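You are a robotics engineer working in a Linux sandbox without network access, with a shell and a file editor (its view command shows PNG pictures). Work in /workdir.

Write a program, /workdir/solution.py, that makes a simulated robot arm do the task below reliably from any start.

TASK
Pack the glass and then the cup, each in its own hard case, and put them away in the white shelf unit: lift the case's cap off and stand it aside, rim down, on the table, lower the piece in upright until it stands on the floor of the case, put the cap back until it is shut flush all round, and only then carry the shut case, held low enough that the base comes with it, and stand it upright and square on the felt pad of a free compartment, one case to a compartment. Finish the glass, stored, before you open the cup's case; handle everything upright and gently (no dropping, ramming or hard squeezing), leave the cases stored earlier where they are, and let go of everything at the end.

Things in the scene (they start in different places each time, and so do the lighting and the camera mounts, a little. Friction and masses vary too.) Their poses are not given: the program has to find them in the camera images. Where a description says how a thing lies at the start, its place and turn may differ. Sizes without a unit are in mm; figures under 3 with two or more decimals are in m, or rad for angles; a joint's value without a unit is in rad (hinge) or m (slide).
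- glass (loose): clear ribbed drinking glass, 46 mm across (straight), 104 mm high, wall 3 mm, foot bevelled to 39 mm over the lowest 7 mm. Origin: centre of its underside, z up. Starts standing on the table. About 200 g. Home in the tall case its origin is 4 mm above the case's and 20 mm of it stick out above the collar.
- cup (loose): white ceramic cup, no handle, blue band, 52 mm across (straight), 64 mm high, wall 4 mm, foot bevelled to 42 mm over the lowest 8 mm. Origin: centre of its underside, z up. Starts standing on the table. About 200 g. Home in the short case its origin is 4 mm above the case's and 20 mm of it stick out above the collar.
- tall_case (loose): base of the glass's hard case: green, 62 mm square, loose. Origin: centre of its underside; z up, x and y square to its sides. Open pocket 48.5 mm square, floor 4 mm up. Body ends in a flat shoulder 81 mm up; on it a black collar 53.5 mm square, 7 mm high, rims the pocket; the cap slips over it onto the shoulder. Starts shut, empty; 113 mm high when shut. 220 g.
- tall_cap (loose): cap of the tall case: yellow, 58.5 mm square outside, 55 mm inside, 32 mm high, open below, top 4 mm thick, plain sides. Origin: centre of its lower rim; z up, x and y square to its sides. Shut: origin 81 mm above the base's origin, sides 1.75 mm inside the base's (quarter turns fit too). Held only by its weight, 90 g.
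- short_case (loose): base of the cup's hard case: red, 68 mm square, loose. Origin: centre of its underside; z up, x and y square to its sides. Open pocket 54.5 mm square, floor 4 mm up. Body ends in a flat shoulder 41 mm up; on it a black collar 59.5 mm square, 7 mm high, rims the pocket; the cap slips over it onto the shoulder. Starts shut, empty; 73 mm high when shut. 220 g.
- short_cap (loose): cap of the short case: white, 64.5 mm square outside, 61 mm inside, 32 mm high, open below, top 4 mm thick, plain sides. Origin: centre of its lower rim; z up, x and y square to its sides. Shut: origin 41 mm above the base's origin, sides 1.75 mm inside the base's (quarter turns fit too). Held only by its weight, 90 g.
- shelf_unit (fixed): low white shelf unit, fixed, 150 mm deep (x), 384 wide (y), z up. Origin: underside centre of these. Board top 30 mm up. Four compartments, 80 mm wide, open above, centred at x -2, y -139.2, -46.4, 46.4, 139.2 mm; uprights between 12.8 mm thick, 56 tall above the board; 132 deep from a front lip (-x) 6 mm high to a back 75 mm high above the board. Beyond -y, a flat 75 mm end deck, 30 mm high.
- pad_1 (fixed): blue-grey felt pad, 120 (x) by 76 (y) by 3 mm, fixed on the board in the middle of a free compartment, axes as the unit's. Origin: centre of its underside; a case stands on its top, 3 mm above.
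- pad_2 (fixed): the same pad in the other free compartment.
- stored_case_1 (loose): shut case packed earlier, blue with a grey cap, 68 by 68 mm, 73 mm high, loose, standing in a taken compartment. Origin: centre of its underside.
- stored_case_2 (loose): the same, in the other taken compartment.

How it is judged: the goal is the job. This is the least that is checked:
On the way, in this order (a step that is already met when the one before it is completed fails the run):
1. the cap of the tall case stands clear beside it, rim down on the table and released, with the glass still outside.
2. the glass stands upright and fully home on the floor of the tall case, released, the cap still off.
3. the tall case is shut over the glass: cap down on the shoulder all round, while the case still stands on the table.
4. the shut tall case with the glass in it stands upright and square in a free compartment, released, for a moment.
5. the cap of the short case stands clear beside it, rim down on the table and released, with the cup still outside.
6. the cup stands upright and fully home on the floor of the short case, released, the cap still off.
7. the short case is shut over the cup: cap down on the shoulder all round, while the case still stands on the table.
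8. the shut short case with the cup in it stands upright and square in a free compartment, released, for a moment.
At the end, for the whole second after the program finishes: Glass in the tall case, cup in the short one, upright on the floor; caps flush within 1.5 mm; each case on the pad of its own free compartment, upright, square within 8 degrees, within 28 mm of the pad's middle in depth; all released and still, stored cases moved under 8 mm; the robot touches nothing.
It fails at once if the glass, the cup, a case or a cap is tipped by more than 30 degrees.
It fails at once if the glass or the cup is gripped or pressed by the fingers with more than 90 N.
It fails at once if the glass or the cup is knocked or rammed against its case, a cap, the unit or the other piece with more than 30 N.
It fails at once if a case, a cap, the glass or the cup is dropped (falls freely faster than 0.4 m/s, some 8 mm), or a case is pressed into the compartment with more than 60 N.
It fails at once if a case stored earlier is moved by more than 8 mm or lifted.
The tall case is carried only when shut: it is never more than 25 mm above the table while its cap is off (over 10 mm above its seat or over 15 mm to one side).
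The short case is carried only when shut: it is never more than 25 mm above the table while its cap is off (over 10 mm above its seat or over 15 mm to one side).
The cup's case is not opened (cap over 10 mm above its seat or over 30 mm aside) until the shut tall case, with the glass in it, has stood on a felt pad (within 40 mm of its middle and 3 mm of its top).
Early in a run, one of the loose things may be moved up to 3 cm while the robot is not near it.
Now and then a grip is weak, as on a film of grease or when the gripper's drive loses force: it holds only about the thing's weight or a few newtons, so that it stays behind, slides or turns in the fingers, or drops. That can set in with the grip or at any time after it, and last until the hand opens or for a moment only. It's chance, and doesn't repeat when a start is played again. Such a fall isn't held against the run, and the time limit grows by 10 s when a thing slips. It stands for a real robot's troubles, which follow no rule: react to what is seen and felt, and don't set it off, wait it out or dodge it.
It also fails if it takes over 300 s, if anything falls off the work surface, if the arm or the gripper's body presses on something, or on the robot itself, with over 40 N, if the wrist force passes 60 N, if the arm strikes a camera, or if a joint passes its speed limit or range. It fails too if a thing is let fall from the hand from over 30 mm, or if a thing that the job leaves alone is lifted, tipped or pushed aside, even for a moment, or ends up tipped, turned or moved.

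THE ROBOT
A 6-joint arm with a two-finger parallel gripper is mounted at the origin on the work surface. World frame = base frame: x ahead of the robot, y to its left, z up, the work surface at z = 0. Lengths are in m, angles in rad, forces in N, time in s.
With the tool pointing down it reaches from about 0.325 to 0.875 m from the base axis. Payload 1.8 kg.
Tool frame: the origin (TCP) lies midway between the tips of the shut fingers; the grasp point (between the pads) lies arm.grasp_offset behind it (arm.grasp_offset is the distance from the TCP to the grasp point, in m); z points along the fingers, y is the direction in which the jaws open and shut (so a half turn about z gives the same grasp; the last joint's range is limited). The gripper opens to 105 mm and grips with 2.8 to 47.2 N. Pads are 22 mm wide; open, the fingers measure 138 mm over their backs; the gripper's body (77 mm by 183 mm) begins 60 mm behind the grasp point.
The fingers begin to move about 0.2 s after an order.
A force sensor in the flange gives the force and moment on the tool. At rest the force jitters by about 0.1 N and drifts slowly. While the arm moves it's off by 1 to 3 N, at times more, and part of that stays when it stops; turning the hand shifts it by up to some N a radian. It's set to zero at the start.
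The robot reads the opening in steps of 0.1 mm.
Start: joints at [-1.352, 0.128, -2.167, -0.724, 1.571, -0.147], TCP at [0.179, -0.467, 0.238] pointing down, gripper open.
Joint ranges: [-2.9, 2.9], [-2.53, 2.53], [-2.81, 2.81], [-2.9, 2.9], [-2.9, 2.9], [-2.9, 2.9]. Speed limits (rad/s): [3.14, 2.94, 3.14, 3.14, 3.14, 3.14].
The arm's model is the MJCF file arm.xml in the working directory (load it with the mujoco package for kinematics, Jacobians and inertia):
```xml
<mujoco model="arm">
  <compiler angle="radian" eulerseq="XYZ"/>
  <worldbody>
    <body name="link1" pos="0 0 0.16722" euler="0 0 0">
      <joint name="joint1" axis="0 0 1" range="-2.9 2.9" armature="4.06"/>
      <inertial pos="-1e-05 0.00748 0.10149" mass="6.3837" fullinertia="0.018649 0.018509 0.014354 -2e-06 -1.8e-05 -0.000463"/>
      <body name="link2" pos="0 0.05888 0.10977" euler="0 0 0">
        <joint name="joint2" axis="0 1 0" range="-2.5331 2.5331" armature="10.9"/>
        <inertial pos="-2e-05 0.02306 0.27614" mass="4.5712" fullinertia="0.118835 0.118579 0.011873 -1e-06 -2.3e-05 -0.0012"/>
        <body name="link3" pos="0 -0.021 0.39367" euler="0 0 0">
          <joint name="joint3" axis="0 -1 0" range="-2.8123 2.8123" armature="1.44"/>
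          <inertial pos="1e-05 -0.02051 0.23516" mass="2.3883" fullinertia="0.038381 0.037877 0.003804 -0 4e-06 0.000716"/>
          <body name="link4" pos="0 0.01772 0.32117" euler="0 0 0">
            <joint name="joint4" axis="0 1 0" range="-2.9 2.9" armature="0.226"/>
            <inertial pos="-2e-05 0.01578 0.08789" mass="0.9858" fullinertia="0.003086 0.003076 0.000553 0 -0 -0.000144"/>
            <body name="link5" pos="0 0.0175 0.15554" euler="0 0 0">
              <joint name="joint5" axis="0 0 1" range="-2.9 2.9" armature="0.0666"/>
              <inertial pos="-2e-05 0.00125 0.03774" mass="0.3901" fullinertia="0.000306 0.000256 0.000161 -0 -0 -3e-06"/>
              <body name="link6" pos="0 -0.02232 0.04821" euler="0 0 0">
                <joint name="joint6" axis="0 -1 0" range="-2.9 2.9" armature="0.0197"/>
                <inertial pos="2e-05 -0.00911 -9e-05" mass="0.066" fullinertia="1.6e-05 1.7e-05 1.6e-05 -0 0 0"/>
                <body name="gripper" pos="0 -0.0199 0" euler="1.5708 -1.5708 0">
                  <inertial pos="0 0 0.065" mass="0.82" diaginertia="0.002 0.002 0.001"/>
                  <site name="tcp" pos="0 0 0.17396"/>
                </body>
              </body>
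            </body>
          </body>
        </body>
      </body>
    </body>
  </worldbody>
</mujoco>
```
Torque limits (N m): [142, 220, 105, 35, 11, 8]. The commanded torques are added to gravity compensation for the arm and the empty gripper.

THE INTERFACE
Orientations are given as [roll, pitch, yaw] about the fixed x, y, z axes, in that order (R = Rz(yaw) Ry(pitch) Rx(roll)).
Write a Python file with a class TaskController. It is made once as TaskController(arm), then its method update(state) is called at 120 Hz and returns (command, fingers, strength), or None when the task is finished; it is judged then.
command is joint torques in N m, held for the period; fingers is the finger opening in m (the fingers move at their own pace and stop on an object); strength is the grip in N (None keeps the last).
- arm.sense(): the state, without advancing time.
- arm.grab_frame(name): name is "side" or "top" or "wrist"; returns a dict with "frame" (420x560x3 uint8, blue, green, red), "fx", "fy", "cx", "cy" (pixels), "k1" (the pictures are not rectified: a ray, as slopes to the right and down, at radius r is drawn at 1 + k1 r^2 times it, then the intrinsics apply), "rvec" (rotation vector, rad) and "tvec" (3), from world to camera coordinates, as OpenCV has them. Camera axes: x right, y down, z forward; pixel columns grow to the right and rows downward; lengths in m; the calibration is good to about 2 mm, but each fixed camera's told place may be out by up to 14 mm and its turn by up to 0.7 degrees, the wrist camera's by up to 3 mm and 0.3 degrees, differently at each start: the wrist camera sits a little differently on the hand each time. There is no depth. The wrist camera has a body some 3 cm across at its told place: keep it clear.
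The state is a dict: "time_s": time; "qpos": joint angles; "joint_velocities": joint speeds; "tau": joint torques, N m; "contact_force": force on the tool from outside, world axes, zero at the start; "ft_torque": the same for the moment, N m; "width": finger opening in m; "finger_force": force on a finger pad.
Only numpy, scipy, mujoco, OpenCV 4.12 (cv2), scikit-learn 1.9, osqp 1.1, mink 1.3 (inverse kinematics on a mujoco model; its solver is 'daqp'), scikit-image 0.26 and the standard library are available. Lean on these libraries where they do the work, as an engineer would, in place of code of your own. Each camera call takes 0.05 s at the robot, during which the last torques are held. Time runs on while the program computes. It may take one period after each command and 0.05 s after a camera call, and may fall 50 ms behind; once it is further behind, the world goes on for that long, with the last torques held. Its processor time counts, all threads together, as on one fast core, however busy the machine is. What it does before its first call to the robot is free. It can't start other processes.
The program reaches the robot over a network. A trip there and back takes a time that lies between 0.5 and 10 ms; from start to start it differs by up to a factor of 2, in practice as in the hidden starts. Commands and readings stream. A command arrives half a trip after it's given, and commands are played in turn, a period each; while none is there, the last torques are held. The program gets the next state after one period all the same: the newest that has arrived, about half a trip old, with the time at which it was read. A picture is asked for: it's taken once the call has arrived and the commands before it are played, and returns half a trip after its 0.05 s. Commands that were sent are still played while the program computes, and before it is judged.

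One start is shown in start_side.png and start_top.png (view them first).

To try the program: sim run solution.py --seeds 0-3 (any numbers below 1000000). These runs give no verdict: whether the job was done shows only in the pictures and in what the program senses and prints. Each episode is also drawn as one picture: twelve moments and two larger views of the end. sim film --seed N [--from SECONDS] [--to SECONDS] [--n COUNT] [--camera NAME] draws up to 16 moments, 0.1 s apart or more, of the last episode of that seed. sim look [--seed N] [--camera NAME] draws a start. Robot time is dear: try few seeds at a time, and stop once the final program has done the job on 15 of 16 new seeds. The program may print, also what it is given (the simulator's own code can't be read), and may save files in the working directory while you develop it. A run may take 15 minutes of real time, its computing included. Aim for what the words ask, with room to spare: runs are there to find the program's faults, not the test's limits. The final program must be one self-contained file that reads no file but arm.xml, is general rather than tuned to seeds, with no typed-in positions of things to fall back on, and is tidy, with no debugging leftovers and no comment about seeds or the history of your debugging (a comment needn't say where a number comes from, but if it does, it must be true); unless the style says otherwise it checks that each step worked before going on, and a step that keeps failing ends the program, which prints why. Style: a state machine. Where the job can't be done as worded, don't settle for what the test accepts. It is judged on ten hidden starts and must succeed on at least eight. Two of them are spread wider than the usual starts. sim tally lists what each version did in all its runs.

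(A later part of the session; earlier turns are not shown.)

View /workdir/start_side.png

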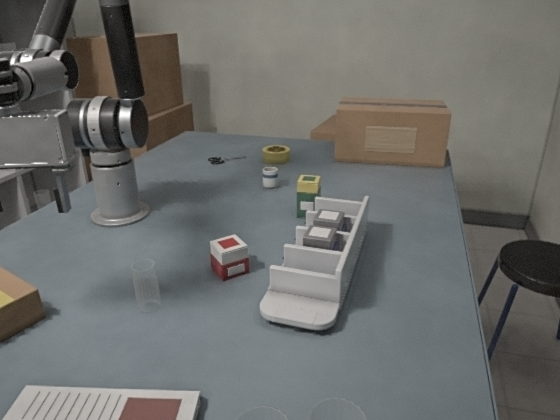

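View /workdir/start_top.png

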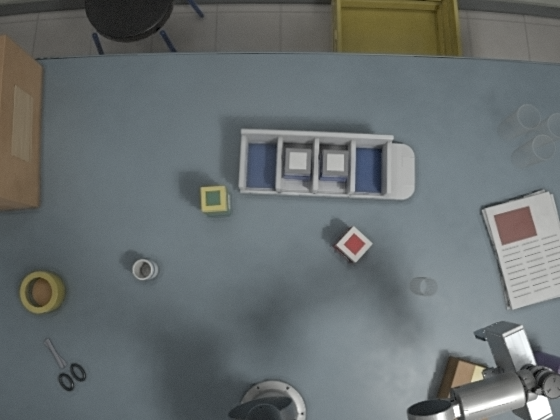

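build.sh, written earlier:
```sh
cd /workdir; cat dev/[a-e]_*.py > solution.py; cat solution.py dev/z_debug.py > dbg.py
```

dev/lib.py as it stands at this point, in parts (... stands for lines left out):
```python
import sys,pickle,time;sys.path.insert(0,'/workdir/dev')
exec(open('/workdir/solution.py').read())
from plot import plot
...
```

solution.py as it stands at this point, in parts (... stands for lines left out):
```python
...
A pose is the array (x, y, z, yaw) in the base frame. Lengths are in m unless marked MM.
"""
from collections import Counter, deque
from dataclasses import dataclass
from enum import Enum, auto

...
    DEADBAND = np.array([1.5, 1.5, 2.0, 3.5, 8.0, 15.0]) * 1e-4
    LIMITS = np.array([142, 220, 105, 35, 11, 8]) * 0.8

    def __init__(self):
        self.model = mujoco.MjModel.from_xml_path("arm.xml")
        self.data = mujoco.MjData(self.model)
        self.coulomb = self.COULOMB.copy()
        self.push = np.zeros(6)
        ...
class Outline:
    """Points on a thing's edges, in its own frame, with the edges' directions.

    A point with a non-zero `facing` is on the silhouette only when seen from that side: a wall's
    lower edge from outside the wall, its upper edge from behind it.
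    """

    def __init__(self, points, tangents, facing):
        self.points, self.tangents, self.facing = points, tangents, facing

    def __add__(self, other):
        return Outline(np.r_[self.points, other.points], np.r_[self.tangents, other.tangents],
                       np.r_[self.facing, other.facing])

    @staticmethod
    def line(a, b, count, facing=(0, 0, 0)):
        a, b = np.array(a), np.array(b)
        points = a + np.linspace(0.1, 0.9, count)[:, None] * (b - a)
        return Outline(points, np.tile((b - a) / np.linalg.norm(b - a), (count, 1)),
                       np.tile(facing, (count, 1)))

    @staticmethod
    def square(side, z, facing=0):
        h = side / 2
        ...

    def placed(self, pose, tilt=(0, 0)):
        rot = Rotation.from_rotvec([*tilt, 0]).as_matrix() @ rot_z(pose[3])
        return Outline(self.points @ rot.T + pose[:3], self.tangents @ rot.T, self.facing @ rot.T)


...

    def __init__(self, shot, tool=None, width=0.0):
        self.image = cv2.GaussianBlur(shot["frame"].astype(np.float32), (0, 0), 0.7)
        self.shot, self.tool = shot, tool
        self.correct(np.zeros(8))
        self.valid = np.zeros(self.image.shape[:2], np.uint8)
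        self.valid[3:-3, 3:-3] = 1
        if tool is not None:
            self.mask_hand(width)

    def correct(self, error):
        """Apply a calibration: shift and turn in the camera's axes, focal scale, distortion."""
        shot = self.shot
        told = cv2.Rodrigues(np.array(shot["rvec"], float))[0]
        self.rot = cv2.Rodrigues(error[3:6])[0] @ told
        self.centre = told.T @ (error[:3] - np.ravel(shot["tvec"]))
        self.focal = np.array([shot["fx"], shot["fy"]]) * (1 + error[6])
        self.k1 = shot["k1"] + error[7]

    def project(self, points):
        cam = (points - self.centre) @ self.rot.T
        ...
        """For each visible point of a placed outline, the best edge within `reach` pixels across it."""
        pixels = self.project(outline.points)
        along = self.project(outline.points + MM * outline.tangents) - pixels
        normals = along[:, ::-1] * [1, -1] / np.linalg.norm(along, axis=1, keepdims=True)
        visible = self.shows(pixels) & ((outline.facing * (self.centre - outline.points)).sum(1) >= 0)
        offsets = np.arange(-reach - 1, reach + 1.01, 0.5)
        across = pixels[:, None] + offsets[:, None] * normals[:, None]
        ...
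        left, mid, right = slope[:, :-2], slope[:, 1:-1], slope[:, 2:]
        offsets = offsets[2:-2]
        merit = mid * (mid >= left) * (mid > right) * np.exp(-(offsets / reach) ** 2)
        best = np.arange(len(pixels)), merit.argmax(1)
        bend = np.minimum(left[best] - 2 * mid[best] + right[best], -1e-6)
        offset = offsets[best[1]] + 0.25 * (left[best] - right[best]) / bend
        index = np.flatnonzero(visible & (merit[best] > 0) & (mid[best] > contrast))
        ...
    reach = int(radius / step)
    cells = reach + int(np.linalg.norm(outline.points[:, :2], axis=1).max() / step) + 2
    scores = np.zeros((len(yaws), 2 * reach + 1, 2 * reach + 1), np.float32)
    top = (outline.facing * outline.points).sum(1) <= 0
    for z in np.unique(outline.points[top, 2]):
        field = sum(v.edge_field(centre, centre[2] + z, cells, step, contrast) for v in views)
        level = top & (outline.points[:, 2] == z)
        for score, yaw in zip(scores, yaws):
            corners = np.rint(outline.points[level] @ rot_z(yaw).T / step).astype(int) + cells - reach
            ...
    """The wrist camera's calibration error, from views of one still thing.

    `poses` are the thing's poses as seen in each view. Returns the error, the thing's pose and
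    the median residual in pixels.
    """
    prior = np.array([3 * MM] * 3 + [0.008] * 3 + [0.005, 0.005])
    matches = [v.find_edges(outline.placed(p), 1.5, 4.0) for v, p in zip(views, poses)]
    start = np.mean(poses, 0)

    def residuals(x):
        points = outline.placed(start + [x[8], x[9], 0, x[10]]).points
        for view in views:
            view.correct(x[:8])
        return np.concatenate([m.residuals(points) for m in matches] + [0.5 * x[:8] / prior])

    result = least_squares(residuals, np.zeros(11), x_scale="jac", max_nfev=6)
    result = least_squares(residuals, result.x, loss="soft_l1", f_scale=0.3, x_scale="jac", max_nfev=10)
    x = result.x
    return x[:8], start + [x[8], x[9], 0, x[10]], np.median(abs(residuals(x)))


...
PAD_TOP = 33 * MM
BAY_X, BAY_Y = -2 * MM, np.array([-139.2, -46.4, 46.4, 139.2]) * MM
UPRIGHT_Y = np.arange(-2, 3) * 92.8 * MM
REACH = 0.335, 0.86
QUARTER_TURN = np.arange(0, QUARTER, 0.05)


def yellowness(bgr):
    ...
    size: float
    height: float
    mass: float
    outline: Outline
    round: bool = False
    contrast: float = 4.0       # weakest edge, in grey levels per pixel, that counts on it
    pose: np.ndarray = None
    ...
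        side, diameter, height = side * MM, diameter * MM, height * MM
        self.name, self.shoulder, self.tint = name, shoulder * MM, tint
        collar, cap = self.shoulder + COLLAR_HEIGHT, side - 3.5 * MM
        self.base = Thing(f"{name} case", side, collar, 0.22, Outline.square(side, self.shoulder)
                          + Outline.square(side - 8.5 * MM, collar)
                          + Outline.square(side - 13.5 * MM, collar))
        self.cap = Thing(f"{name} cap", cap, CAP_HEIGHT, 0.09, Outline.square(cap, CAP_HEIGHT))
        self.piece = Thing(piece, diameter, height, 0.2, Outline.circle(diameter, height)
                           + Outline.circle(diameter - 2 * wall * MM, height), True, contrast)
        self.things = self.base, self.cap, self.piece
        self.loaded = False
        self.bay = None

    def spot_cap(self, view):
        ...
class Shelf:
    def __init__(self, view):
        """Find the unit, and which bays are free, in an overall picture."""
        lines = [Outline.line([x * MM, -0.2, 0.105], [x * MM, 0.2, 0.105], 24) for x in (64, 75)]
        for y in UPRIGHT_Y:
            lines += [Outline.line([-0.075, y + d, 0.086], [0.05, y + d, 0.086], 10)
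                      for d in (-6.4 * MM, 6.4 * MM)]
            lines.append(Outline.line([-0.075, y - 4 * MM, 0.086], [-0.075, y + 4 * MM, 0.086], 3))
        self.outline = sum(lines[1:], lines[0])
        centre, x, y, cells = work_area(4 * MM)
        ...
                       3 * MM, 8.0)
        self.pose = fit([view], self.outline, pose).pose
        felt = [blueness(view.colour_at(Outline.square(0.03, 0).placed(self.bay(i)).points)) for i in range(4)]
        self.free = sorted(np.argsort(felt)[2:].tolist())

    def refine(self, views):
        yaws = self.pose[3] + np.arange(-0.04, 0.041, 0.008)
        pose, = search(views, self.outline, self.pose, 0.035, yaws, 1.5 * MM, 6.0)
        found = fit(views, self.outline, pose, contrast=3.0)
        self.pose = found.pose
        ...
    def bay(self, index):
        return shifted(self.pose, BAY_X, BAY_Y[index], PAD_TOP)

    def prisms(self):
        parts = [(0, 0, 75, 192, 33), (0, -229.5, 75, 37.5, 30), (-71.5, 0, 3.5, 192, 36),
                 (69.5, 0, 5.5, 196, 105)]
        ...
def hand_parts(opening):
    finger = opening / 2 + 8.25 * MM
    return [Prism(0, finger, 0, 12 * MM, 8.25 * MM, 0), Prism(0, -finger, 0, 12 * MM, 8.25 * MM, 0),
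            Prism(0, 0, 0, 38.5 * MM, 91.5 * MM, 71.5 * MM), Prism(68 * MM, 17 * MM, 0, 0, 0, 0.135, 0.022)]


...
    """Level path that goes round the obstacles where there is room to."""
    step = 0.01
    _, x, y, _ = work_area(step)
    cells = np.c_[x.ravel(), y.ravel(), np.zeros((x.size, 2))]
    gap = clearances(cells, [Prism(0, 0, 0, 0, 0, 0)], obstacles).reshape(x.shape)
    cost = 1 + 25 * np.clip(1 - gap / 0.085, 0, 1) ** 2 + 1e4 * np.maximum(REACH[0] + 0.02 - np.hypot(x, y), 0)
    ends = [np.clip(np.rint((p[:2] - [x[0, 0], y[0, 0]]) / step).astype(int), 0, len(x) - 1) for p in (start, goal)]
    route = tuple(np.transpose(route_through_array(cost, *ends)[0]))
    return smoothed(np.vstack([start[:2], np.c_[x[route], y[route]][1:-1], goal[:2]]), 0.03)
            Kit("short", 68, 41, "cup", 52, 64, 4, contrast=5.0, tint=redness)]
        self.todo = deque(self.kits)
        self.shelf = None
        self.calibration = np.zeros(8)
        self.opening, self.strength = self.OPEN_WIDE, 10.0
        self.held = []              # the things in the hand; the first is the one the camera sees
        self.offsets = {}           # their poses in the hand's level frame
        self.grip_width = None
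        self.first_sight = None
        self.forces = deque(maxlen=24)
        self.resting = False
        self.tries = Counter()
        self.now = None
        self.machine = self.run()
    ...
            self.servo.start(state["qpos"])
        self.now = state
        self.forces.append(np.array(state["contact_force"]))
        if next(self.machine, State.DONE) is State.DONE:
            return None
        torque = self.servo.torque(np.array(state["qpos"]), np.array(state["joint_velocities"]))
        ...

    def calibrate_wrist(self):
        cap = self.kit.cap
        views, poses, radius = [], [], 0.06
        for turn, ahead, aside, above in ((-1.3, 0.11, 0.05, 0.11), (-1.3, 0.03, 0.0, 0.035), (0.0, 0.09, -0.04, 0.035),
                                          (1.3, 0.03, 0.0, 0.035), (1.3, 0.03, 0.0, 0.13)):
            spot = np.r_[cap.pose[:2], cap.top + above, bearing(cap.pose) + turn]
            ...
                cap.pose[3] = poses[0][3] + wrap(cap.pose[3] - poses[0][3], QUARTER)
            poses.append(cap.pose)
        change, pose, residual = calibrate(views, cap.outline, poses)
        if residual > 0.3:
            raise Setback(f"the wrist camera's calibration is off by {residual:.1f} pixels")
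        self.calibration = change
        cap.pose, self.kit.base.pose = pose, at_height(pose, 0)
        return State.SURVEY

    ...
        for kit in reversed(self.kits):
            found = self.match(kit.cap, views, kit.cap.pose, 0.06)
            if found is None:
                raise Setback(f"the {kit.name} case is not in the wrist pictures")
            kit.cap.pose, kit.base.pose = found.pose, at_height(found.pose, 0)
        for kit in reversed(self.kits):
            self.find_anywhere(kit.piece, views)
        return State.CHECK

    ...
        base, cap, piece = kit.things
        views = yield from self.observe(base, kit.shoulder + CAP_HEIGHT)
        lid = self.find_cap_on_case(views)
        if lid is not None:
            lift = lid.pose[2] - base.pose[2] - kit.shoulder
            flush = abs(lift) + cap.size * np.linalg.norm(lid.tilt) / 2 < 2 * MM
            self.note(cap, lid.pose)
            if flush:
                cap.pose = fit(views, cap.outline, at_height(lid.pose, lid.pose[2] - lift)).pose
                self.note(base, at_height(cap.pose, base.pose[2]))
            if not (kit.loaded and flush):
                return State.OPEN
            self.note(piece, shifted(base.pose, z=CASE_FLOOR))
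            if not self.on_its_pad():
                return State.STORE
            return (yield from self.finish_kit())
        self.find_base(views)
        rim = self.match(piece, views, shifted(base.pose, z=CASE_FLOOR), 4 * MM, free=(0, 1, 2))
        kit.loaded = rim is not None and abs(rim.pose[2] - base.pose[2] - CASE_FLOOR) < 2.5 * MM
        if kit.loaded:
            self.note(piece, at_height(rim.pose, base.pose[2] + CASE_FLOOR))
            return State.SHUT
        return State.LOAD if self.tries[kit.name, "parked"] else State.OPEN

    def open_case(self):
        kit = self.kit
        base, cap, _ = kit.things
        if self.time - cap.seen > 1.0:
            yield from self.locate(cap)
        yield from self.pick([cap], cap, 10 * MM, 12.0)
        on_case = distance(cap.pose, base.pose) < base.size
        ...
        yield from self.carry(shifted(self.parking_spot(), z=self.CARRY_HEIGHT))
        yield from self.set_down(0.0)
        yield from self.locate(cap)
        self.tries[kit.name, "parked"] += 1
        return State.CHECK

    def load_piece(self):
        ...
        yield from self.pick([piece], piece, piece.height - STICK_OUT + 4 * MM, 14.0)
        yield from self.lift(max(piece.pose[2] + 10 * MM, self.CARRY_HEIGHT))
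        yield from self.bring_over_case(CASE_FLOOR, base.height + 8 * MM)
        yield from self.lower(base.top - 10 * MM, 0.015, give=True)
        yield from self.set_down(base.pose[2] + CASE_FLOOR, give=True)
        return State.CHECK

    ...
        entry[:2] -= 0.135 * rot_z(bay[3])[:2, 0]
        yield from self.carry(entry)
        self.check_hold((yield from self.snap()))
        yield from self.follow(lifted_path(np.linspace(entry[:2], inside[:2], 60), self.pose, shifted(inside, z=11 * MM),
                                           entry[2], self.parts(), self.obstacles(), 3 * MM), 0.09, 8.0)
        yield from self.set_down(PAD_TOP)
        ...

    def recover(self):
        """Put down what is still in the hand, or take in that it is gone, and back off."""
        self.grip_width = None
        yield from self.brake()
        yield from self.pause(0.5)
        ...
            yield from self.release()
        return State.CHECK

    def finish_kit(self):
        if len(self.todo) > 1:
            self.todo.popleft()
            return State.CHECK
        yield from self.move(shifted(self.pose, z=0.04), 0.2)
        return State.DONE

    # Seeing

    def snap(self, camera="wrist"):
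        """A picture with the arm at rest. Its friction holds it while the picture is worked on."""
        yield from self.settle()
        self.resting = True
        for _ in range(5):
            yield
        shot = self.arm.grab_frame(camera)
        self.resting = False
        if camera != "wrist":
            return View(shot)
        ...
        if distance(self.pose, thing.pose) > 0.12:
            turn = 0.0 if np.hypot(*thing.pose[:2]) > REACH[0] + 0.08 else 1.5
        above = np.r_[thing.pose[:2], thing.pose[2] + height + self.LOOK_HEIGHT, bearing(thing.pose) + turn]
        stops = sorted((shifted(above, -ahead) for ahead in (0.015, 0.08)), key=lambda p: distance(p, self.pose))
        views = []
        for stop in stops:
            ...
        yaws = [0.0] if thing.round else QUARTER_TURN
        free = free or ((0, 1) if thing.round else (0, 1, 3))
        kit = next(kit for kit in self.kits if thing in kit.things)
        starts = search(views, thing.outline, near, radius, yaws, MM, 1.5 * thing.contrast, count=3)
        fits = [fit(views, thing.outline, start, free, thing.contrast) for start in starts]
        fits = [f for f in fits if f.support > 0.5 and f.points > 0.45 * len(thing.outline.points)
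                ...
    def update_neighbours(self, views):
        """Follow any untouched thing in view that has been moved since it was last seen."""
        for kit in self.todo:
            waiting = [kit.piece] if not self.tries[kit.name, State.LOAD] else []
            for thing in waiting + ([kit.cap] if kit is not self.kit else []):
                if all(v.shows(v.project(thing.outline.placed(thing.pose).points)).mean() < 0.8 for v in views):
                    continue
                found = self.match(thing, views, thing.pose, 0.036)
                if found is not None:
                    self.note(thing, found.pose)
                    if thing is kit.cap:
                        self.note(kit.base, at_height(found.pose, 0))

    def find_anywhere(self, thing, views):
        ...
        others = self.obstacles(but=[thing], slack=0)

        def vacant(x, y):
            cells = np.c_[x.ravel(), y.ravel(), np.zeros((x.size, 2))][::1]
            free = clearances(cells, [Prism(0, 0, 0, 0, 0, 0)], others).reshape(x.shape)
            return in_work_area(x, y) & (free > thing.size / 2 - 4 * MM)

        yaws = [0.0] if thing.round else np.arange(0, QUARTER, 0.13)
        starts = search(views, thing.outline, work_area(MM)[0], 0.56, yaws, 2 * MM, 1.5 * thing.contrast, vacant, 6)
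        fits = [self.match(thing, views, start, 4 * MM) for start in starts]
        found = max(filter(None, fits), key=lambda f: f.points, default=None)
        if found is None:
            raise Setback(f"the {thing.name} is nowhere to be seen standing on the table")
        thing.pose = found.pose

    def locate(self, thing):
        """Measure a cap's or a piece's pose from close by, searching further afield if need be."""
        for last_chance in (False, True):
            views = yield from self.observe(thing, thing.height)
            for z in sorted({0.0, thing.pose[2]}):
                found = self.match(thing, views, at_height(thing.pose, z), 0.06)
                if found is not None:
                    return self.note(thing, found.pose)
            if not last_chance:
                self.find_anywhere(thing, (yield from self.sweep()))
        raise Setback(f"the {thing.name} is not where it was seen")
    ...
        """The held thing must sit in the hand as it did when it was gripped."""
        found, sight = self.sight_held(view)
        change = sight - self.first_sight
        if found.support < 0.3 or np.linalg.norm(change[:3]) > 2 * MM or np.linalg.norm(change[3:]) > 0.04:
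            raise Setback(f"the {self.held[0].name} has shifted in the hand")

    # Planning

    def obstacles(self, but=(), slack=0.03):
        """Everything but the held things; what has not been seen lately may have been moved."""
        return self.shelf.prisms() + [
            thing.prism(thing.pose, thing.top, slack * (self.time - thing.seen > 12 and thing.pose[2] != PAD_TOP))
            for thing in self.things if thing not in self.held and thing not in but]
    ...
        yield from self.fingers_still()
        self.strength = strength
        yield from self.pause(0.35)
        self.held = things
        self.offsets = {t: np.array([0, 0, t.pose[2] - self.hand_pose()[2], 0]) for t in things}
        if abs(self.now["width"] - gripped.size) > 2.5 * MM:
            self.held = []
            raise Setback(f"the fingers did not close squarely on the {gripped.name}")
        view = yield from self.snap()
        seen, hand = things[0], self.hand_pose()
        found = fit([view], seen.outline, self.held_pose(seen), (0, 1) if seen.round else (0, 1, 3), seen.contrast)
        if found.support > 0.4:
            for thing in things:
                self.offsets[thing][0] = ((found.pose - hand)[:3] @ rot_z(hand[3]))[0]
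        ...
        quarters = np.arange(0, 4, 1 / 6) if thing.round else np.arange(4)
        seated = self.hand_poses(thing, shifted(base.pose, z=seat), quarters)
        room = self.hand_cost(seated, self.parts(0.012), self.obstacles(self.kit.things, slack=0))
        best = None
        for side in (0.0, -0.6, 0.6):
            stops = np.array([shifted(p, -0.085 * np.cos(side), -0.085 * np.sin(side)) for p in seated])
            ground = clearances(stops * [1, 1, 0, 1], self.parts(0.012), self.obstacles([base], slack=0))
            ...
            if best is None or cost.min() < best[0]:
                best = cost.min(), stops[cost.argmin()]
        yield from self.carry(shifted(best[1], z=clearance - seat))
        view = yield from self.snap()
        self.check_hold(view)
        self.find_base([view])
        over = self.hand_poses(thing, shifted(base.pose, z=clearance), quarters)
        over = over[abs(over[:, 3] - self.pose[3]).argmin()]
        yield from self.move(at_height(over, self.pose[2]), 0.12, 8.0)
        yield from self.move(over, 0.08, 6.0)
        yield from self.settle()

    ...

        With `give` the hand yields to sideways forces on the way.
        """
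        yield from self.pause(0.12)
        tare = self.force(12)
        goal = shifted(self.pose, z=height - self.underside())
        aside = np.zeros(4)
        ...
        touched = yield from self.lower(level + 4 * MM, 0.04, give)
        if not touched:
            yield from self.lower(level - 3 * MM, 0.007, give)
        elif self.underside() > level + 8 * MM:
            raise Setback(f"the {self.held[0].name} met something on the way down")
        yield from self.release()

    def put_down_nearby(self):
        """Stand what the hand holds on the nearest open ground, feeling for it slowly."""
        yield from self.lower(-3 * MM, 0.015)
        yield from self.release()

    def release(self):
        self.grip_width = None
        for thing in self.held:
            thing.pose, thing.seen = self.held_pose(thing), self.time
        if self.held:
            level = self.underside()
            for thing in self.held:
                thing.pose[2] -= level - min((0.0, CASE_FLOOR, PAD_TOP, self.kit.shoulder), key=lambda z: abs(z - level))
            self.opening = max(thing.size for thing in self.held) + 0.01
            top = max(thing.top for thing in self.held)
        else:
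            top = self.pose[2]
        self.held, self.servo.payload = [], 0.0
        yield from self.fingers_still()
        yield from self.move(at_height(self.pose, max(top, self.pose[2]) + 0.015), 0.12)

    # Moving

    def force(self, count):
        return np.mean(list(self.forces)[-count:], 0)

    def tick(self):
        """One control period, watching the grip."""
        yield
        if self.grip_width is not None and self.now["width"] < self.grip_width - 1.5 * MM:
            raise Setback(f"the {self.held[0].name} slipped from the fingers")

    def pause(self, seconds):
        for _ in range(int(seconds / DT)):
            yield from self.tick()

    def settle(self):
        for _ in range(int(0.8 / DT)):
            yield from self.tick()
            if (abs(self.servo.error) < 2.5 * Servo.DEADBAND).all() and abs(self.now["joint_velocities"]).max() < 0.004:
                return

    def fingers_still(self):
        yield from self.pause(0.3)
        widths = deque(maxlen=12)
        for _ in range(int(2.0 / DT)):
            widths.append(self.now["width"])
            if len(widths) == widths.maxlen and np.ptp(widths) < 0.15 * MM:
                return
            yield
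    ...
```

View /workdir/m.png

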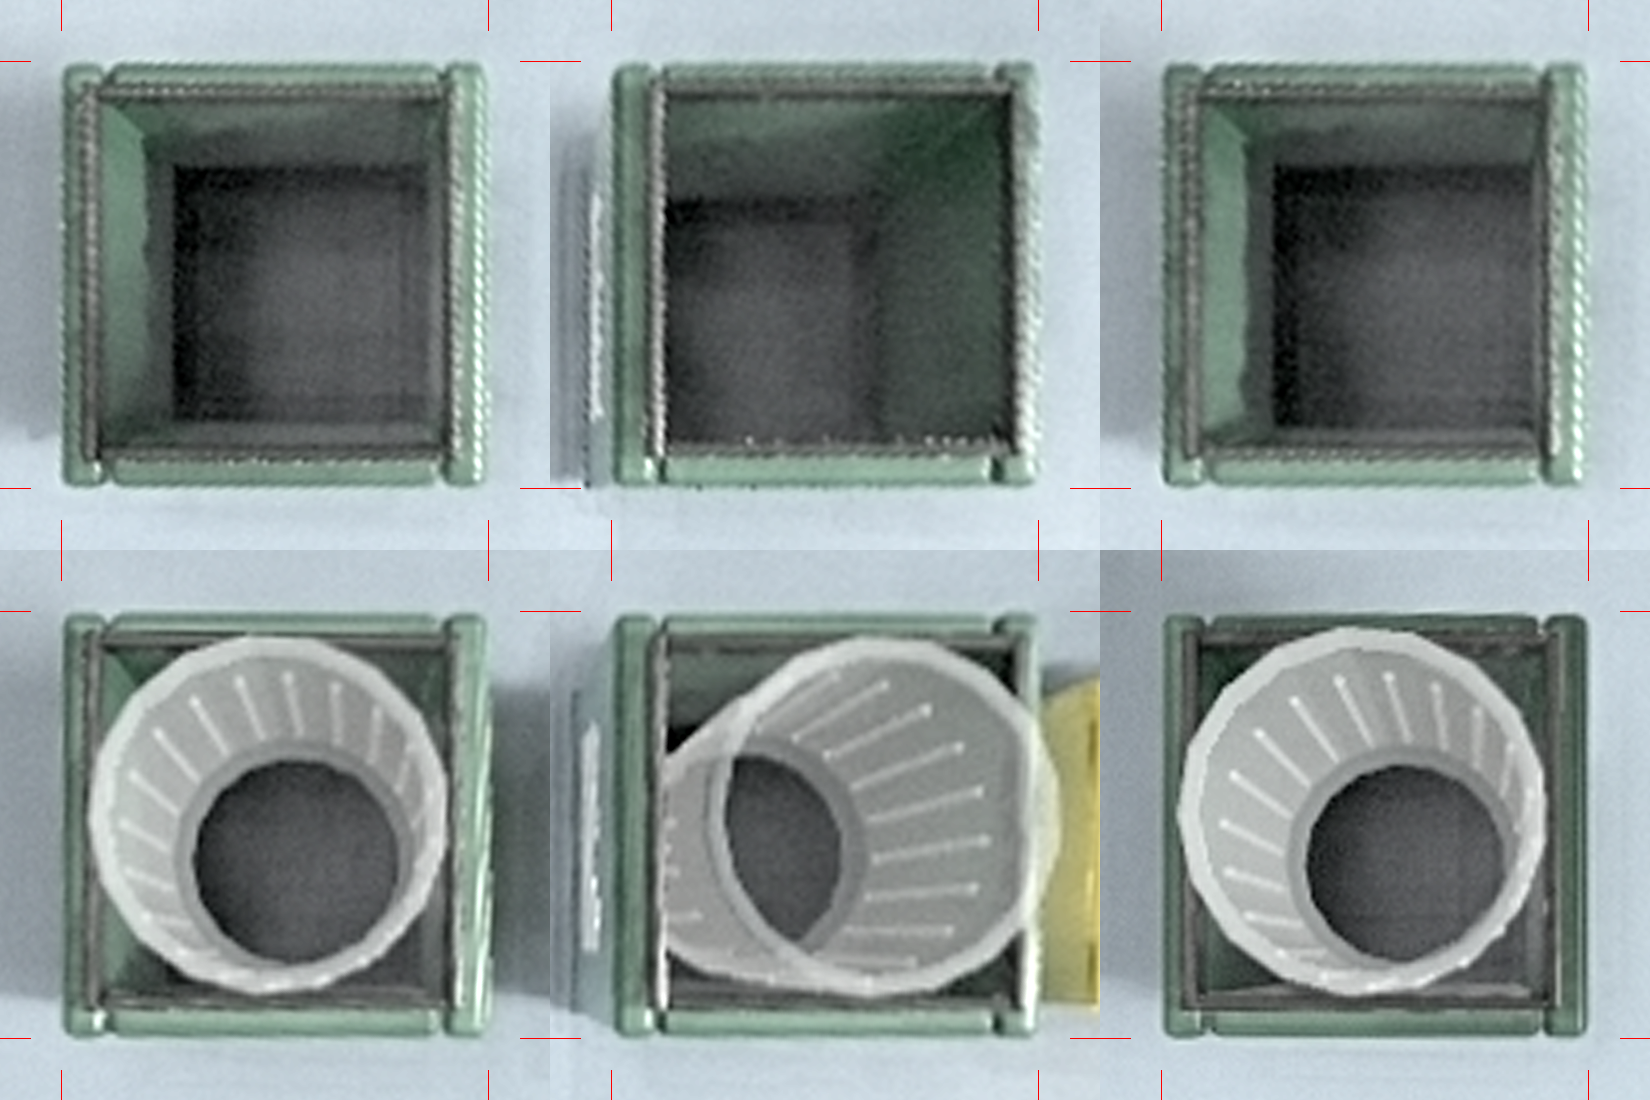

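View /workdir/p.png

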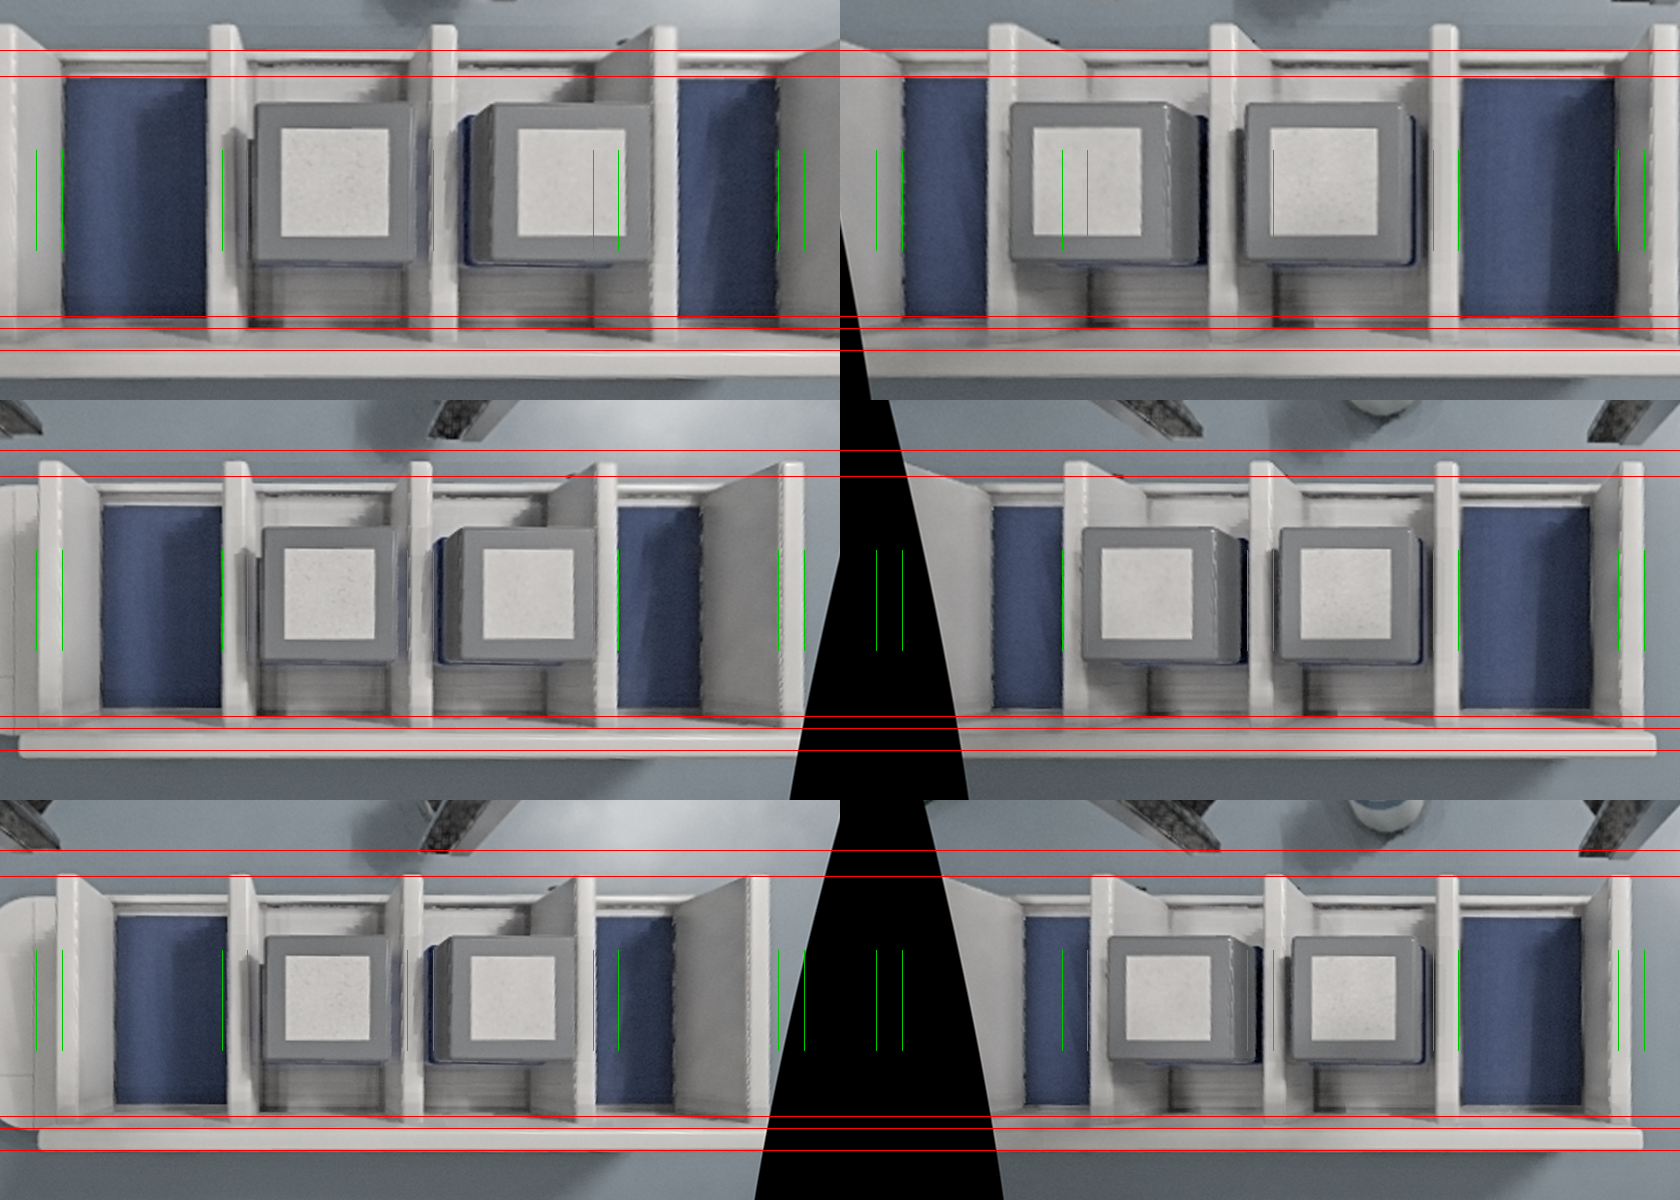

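```bash
cd /workdir; cat > dev/ed.py <<'E'
def sub(fn,*pairs):
    fn=f'/workdir/dev/{fn}.py';s=open(fn).read()
    for a,b in pairs:
        if isinstance(a,tuple):
            i=s.index(a[0]);j=s.index(a[1],i);s=s[:i]+b+s[j:]
        else:
            assert s.count(a)==1,(s.count(a),a);s=s.replace(a,b)
    open(fn,'w').write(s)
E
python - <<'E'
import sys;sys.path.insert(0,'/workdir/dev')
from ed import sub
sub('c_vision',
(('    A point with a non-zero','    """\n\n    def __init__'),'''    A point with a non-zero `outward` is on the thing's silhouette: it counts only when the wall
    under it is turned away from the camera, and belongs to the outermost edge near it.
'''),
(('    def __init__(self, points','    @staticmethod\n    def circle'),'''    def __init__(self, points, tangents, outward):
        self.points, self.tangents, self.outward = points, tangents, outward

    def __add__(self, other):
        return Outline(np.r_[self.points, other.points], np.r_[self.tangents, other.tangents],
                       np.r_[self.outward, other.outward])

    @staticmethod
    def line(a, b, count, outward=(0, 0, 0)):
        a, b = np.array(a), np.array(b)
        points = a + np.linspace(0.1, 0.9, count)[:, None] * (b - a)
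        return Outline(points, np.tile((b - a) / np.linalg.norm(b - a), (count, 1)),
                       np.tile(outward, (count, 1)))

    @staticmethod
    def square(side, z, count=10, silhouette=False):
        h = side / 2
        sides = [Outline.line(r @ [h, -h, z], r @ [h, h, z], count, r[:, 0] * silhouette)
                 for r in map(rot_z, QUARTER * np.arange(4))]
        return sum(sides[1:], sides[0])

'''),
("self.facing @ rot.T","self.outward @ rot.T"),
("((outline.facing * (self.centre - outline.points)).sum(1) >= 0)","((outline.outward * (self.centre - outline.points)).sum(1) <= 0)"),
("normals = along[:, ::-1] * [1, -1] /","normals = along[:, ::-1] * [-1, 1] /"),
("""        best = np.arange(len(pixels)), merit.argmax(1)
""","""        strong = (merit > 0) & (mid > 0.35 * mid.max(1, keepdims=True))
        merit = np.where(outline.outward.any(1)[:, None], strong * (offsets + 2 * reach), merit)
        best = np.arange(len(pixels)), merit.argmax(1)
"""),
("    top = (outline.facing * outline.points).sum(1) <= 0\n",""),
("outline.points[top, 2]","outline.points[:, 2]"),("level = top & (outline.points[:, 2] == z)","level = outline.points[:, 2] == z"),
("self.correct(np.zeros(8))","self.correct(np.zeros(6))"),
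("shift and turn in the camera's axes, focal scale, distortion.","a shift and a turn in the camera's own axes."),
("""        self.focal = np.array([shot["fx"], shot["fy"]]) * (1 + error[6])
        self.k1 = shot["k1"] + error[7]
""",""),
("        self.shot, self.tool = shot, tool\n","        self.shot, self.tool = shot, tool\n        self.focal, self.k1 = np.array([shot[\"fx\"], shot[\"fy\"]]), shot[\"k1\"]\n"),
(("    prior = np.array","    matches = [v.find"),"    prior = np.array([3 * MM] * 3 + [0.008] * 3)\n"),
(("    def residuals(x):\n        points = outline.placed(start","    return x[:8]"),'''    def residuals(x):
        scaled = Outline(outline.points * [1 + x[9], 1 + x[9], 1], outline.tangents, outline.outward)
        points = scaled.placed(start + [x[6], x[7], 0, x[8]]).points
        for view in views:
            view.correct(x[:6])
        return np.concatenate([m.residuals(points) for m in matches] + [0.3 * x[:6] / prior])

    x = least_squares(residuals, np.zeros(10), x_scale="jac", max_nfev=6).x
    x = least_squares(residuals, x, loss="soft_l1", f_scale=0.3, x_scale="jac", max_nfev=10).x
'''),
("    return x[:8], start + [x[8], x[9], 0, x[10]], np.median(abs(residuals(x)))","    return x[:6], start + [x[6], x[7], 0, x[8]], np.percentile(abs(residuals(x)), 85)"),
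("""    the median residual in pixels.""","""    the residual, in pixels, that most edge points stay under."""),
)
sub('d_scene',
("    outline: Outline\n","    outline: Outline            # the edges that give its pose exactly\n    pattern: Outline            # the edges that it is searched for by\n"),
(("        self.base = Thing(","        self.things ="),'''        shoulder_edge = Outline.square(side - 0.7 * MM, self.shoulder - MM, 14, silhouette=True)
        collar_edges = Outline.square(side - 8.5 * MM, collar, 5) + Outline.square(side - 13.5 * MM, collar, 5)
        label = Outline.square(0.622 * cap, CAP_HEIGHT + 1.2 * MM, 14)
        rim = Outline.circle(diameter, height) + Outline.circle(diameter - 2 * wall * MM, height)
        self.base = Thing(f"{name} case", side, collar, 0.22, shoulder_edge, shoulder_edge + collar_edges)
        self.cap = Thing(f"{name} cap", cap, CAP_HEIGHT, 0.09, label, label + Outline.square(cap, CAP_HEIGHT, 6))
        self.piece = Thing(piece, diameter, height, 0.2, rim, rim, True, contrast)
'''),
("        self.loaded = False\n","        self.parked = self.loaded = self.shut = False\n"),
("[x * MM, -0.2, 0.105], [x * MM, 0.2, 0.105]","[x * MM, -0.2, 0.104], [x * MM, 0.2, 0.104]"),
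("Outline.line([-0.075, y - 4 * MM, 0.086], [-0.075, y + 4 * MM, 0.086], 3)","Outline.line([-0.069, y - 4 * MM, 0.086], [-0.069, y + 4 * MM, 0.086], 3)"),
("        self.free = sorted(np.argsort(felt)[2:].tolist())\n","""        self.free = sorted(np.argsort(felt)[2:].tolist())
        for y in BAY_Y[self.free]:
            for x in (BAY_X - 0.06, BAY_X + 0.06):
                self.outline += Outline.line([x, y - 0.03, PAD_TOP], [x, y + 0.03, PAD_TOP], 12)
"""),
("    def prisms(self):",'''    def depth(self, pose):
        """How far a place is behind the middle of the bays; very negative if it is beside the unit."""
        x, y, _ = (pose - self.pose)[:3] @ rot_z(self.pose[3])
        return x - BAY_X if abs(y) < 0.19 else -np.inf

    def prisms(self):'''),
("    cost = 1 + 25 * np.clip(1 - gap / 0.085, 0, 1) ** 2 + 1e4 * np.maximum(REACH[0] + 0.02 - np.hypot(x, y), 0)\n",
"""    r, outer = np.hypot(x, y), max(np.hypot(*start[:2]), np.hypot(*goal[:2])) + 0.08
    cost = 1 + 12 * np.clip(1 - gap / 0.08, 0, 1) ** 2 + 1e4 * abs(r - np.clip(r, REACH[0] + 0.01, outer))
"""),
)
sub('e_task',
("self.calibration = np.zeros(8)","self.calibration = np.zeros(6)"),
("        self.grip_width = None\n        self.first_sight = None\n","""        self.grip_width = None      # set while the grip is being watched
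        self.picked_at = None
        self.first_sight = None
        self.setting_down = False
"""),
("        if residual > 0.3:","        if residual > 0.5:"),
("        self.calibration = change\n","        self.calibration = change\n"),
("""                raise Setback(f"the {kit.name} case is not in the wrist pictures")
            kit.cap.pose, kit.base.pose = found.pose, at_height(found.pose, 0)
""","""                raise Setback(f"the {kit.name} case is not in the wrist pictures")
            self.note(kit.cap, found.pose)
            self.note(kit.base, at_height(found.pose, 0))
"""),
("        views, poses, radius = [], [], 0.06\n","        self.calibration = np.zeros(6)\n        views, poses, radius = [], [], 0.06\n"),
(("        if lid is not None:","    def open_case"),'''        if lid is not None:
            lift = lid.pose[2] - base.pose[2] - kit.shoulder
            flush = abs(lift) < 2 * MM and np.linalg.norm(lid.tilt) < 0.08
            on_lip = kit.shut and -0.08 < self.shelf.depth(lid.pose) < -0.025 and base.pose[2] > 0
            self.note(cap, lid.pose)
            kit.shut, kit.parked = kit.loaded and (flush or on_lip), False
            if flush:
                cap.pose = fit(views, cap.outline, shifted(lid.pose, z=-lift)).pose
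            if flush or on_lip:
                self.note(base, shifted(cap.pose, z=-kit.shoulder))
            if not kit.shut:
                return State.OPEN
            self.note(piece, shifted(base.pose, z=CASE_FLOOR))
            if not self.on_its_pad():
                return State.STORE
            return (yield from self.finish_kit())
        self.find_base(views)
        rim = self.match(piece, views, shifted(base.pose, z=CASE_FLOOR), 4 * MM, free=(0, 1, 2))
        kit.shut = False
        kit.loaded = rim is not None and abs(rim.pose[2] - base.pose[2] - CASE_FLOOR) < 2.5 * MM
        if kit.loaded:
            self.note(piece, at_height(rim.pose, base.pose[2] + CASE_FLOOR))
            return State.SHUT
        return State.LOAD if kit.parked else State.OPEN

'''),
('        self.tries[kit.name, "parked"] += 1\n',"        kit.parked = True\n"),
("        yield from self.lower(base.top - 10 * MM, 0.015, give=True)\n","""        if (yield from self.lower(base.top - 10 * MM, 0.015, give=True)):
            raise Setback(f"the {piece.name} caught on the collar")
"""),
(("        self.grip_width = None\n        yield from self.brake()","    def finish_kit"),'''        mishap = self.hand_pose()
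        self.grip_width = None
        yield from self.brake()
        yield from self.pause(0.15)
        width = self.now["width"]
        if len(self.held) > 1 and abs(width - self.kit.cap.size) < 1.5 * MM:
            self.lose(self.held[1:], mishap)
            self.picked_at = mishap
            yield from self.move(at_height(mishap, self.pose[2]), 0.05)
        elif self.held and width < self.held[0].size - 2.5 * MM:
            self.lose(self.held, mishap)
        if self.held:
            yield from self.put_down_nearby()
        else:
            self.opening = self.now["width"] + 0.012
            yield from self.release()
        return State.CHECK

'''),
("        yield from self.move(shifted(self.pose, z=0.04), 0.2)\n","        yield from self.move(shifted(self.pose, z=0.04), 0.2)\n        yield from self.rest()\n"),
('''        """A picture with the arm at rest. Its friction holds it while the picture is worked on."""
        yield from self.settle()
        self.resting = True
        for _ in range(5):
            yield
''','''        """A picture with the arm at rest; it stays so while the picture is worked on."""
        yield from self.rest()
'''),
("    def fingers_still(self):",'''    def rest(self):
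        """Come to a stop and leave the arm to its friction, so that held torques cannot move it."""
        yield from self.settle()
        self.resting = True
        for _ in range(5):
            yield

    def fingers_still(self):'''),
("shifted(above, -ahead) for ahead in (0.015, 0.08)), key","shifted(above, *-offset) for offset in (np.array([0.005, 0]), CAMERA_XY)),\n                       key"),
("starts = search(views, thing.outline, near,","starts = search(views, thing.pattern, near,"),
("starts = search(views, thing.outline, work_area","starts = search(views, thing.pattern, work_area"),
("np.zeros((x.size, 2))][::1]","np.zeros((x.size, 2))]"),
("        thing.pose = found.pose\n\n    def locate","        self.note(thing, found.pose)\n\n    def locate"),
(("            waiting = [kit.piece]","                if all(v.shows"),'''            loose = [] if kit.loaded or kit.piece.pose[2] else [kit.piece]
            for thing in loose + ([kit.cap] if kit is not self.kit or kit.parked else []):
'''),
("                    if thing is kit.cap:\n","                    if thing is kit.cap and not kit.parked:\n"),
(("            for z in sorted({0.0","            if not last_chance"),'''            fits = [self.match(thing, views, at_height(thing.pose, 0), 0.06)]
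            if thing.pose[2] > 0:
                fits += [self.match(thing, views, shifted(thing.pose, z=-drop), 0.03, (0, 1, 2, 3)[:4 - thing.round])
                         for drop in (0, 7 * MM)]
            found = max(filter(None, fits), key=lambda f: f.points, default=None)
            if found is not None:
                return self.note(thing, found.pose)
'''),
("np.linalg.norm(change[3:]) > 0.04:","np.linalg.norm(change[3:]) > 0.05:"),
("""            raise Setback(f"the {self.held[0].name} has shifted in the hand")
""","""            raise Setback(f"the {self.held[0].name} has shifted in the hand")
        if not self.held[0].round:
            for offset in self.offsets.values():
                offset[3] = sight[3]
"""),
(("        return self.shelf.prisms() + [","    def parts"),'''        unsure = [thing for kit in self.todo for thing in kit.things if self.time - thing.seen > 12]
        return self.shelf.prisms() + [thing.prism(thing.pose, thing.top, slack * (thing in unsure))
                                      for thing in self.things if thing not in self.held and thing not in but]

'''),
(("        self.held = things\n","        view = yield from self.snap()\n        seen"),'''        if abs(self.now["width"] - gripped.size) > 2.5 * MM:
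            raise Setback(f"the fingers did not close squarely on the {gripped.name}")
        if self.grip_is_weak():
            raise Setback(f"the grip on the {gripped.name} is weak")
        self.held, self.picked_at = list(things), self.hand_pose()
        self.offsets = {t: np.array([0, 0, t.pose[2] - self.picked_at[2], 0]) for t in things}
'''),
(("        best = None\n","        view = yield from self.snap()\n        self.check_hold(view)"),'''        stops = np.array([shifted(pose, -0.082, -CAMERA_XY[1]) for pose in seated])
        ground = clearances(stops * [1, 1, 0, 1], self.parts()[-1:], self.obstacles([base], slack=0))
        cost = (room + 5 * distance(stops.T, self.pose) + 150 * np.clip(0.02 - ground, 0, 0.04)
                + 500 * np.maximum(REACH[0] - np.hypot(stops[:, 0], stops[:, 1]), 0))
        yield from self.carry(shifted(stops[cost.argmin()], z=clearance - seat))
'''),
("        yield from self.move(at_height(over, self.pose[2]), 0.12, 8.0)\n","        self.setting_down = True\n        yield from self.move(at_height(over, self.pose[2]), 0.12, 8.0)\n"),
("        yield from self.pause(0.12)\n        tare","        self.setting_down = True\n        yield from self.pause(0.12)\n        tare"),
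("        yield from self.follow(lifted_path(np.lin","        self.setting_down = True\n        yield from self.follow(lifted_path(np.lin"),
("self.underside() > level + 8 * MM","self.underside() > level + 20 * MM"),
(("    def put_down_nearby","    # Moving"),'''    def put_down_nearby(self):
        """Stand what the hand holds back where it came from, or else on the nearest open ground."""
        if distance(self.pose, self.picked_at) > 3 * MM:
            ticks = np.arange(-15, 16) * 0.01
            poses = np.array([shifted(self.pose, x, y, -self.underside()) for x in ticks for y in ticks])
            room = clearances(poses, self.parts(0.012), self.obstacles(slack=0))
            reach = np.hypot(poses[:, 0], poses[:, 1])
            cost = distance(poses.T, self.pose) + 8 * np.maximum(0.012 - room, 0) + (reach < REACH[0])
            if distance(poses[cost.argmin()], self.pose) > MM:
                sag = 10 * MM
                goal = shifted(poses[cost.argmin()], z=self.CARRY_HEIGHT)
                sagging = [replace(part, level=part.level - sag) for part in self.parts()]
                path = lifted_path(np.linspace(self.pose[:2], goal[:2], 60), self.pose, goal, goal[2],
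                                   sagging, self.obstacles(slack=0), 3 * MM)
                yield from self.follow(path, 0.14, 14.0)
            if not (yield from self.lower(22 * MM, 0.06)):
                yield from self.lower(-3 * MM, 0.02)
        else:
            yield from self.lower(self.underside() - self.pose[2] + min(self.picked_at[2], self.pose[2] + MM)
                                  - 2 * MM - 0.06 * (len(self.offsets) > len(self.held)), 0.015)
        yield from self.release()

    def lose(self, things, hand):
        """Take it that things left the hand at a pose and now stand on whatever lies below."""
        base = self.kit.base
        places = {thing: shifted(hand, *self.offsets[thing]) for thing in things}
        lowest = min(places.values(), key=lambda pose: pose[2])
        levels = [PAD_TOP if abs(self.shelf.depth(lowest)) < 0.073 else 0.0]
        if base not in things and distance(lowest, base.pose) < 0.6 * base.size:
            levels = [base.pose[2] + CASE_FLOOR, base.pose[2] + self.kit.shoulder, base.top]
            levels += [base.top + STICK_OUT] * self.kit.loaded
        level = max([z for z in levels if z < lowest[2] + 4 * MM], default=levels[0])
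        for thing, place in places.items():
            thing.pose, thing.seen = at_height(place, level + (place[2] - lowest[2])), self.time - 2
        self.held = [thing for thing in self.held if thing not in things]
        self.servo.payload = sum(thing.mass for thing in self.held)

    def release(self):
        """Open the fingers a little and draw them straight up, clear of what stands between them."""
        self.grip_width, self.setting_down = None, False
        if self.held:
            self.opening = max(thing.size for thing in self.held) + 0.01
            self.lose(self.held, self.hand_pose())
        yield from self.fingers_still()
        near = [thing.top for thing in self.things if distance(thing.pose, self.pose) < 0.06]
        yield from self.move(at_height(self.pose, max(near + [self.pose[2]]) + 0.015), 0.12)

'''),
(("        if self.grip_width is not None and","    def pause"),'''        if self.grip_width is None:
            return
        if self.now["width"] < self.grip_width - 2 * MM:
            raise Setback(f"the {self.held[-1].name} slipped from the fingers")
        if self.grip_is_weak() and not self.setting_down:
            raise Setback(f"the grip on the {self.held[-1].name} went weak")

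    def grip_is_weak(self):
        return max(self.squeezes) < 0.5 * self.strength

'''),
("        self.resting = False\n        self.tries","        self.squeezes = deque(maxlen=5)\n        self.resting = False\n        self.tries"),
("""        if next(self.machine""","""        self.squeezes.append(state["finger_force"])
        if next(self.machine"""),
)
sub('a_head',("import dataclass","import dataclass, replace"))
sub('d_scene',("REACH = 0.335, 0.86\n","REACH = 0.335, 0.86\nCAMERA_XY = np.array([68 * MM, 17 * MM])     # the wrist camera in the hand's level frame\n"),("Prism(68 * MM, 17 * MM, 0,","Prism(*CAMERA_XY, 0,"))
E
sh dev/build.sh; python - <<'E'
exec(open('dev/lib.py').read())
L,F,M=load('460.883');T,th=things()
for idx in ((1,2,3,4,5),(13,14,15,16,17),(25,26,27,28,29)):
    V=[view(F[i],np.zeros(6)) for i in idx];c=th['tall cap']
    P=[T.match(c,[v],np.array([.36,-.37,.081,0]),.04).pose for v in V];cal,p,r=calibrate(V,c.outline,P);print(cal*1e3,p*1e3,r)
V=lambda *ii:[view(F[i],cal) for i in ii]
def show(n,f): print(n,f.pose*[1e3,1e3,1e3,57.3],f.tilt*57.3,round(f.support,2),f.points)
for ii in ((52,),(53,),(52,53),(58,),(72,),(73,),(72,73),(78,),(65,66)):
    show(ii,T.match(th['tall case'],V(*ii),np.array([.36,-.37,0,0]),.045))
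E
```

```text
[-1.08 -1.25  0.01 -1.85 -2.96 -3.58] [ 360.39 -374.97   81.    446.1 ] 0.17550121715098455
[-1.1  -1.26  0.01 -1.82 -3.06 -3.64] [ 360.4  -374.97   81.    445.86] 0.18554488682423534
[-1.07 -1.3  -0.06 -1.59 -2.88 -3.74] [ 360.39 -374.98   81.    445.64] 0.1825079297148662
(52,) [ 362.5  -373.9     0.     25.93] [0. 0.] 0.88 49
(53,) [ 363.83 -376.24    0.     26.79] [0. 0.] 0.98 41
(52, 53) [ 362.47 -373.93    0.     25.94] [0. 0.] 0.77 65
(58,) [ 362.52 -373.82    0.     25.92] [0. 0.] 0.84 47
(72,) [ 356.72 -372.53    0.     27.14] [0. 0.] 0.84 47
(73,) [ 356.51 -371.96    0.     26.7 ] [0. 0.] 0.9 38
(72, 73) [ 356.62 -372.31    0.     26.95] [0. 0.] 0.87 85
(78,) [ 356.81 -372.49    0.     27.09] [0. 0.] 0.96 54
(65, 66) [ 356.85 -372.58    0.     26.96] [0. 0.] 0.74 62
```

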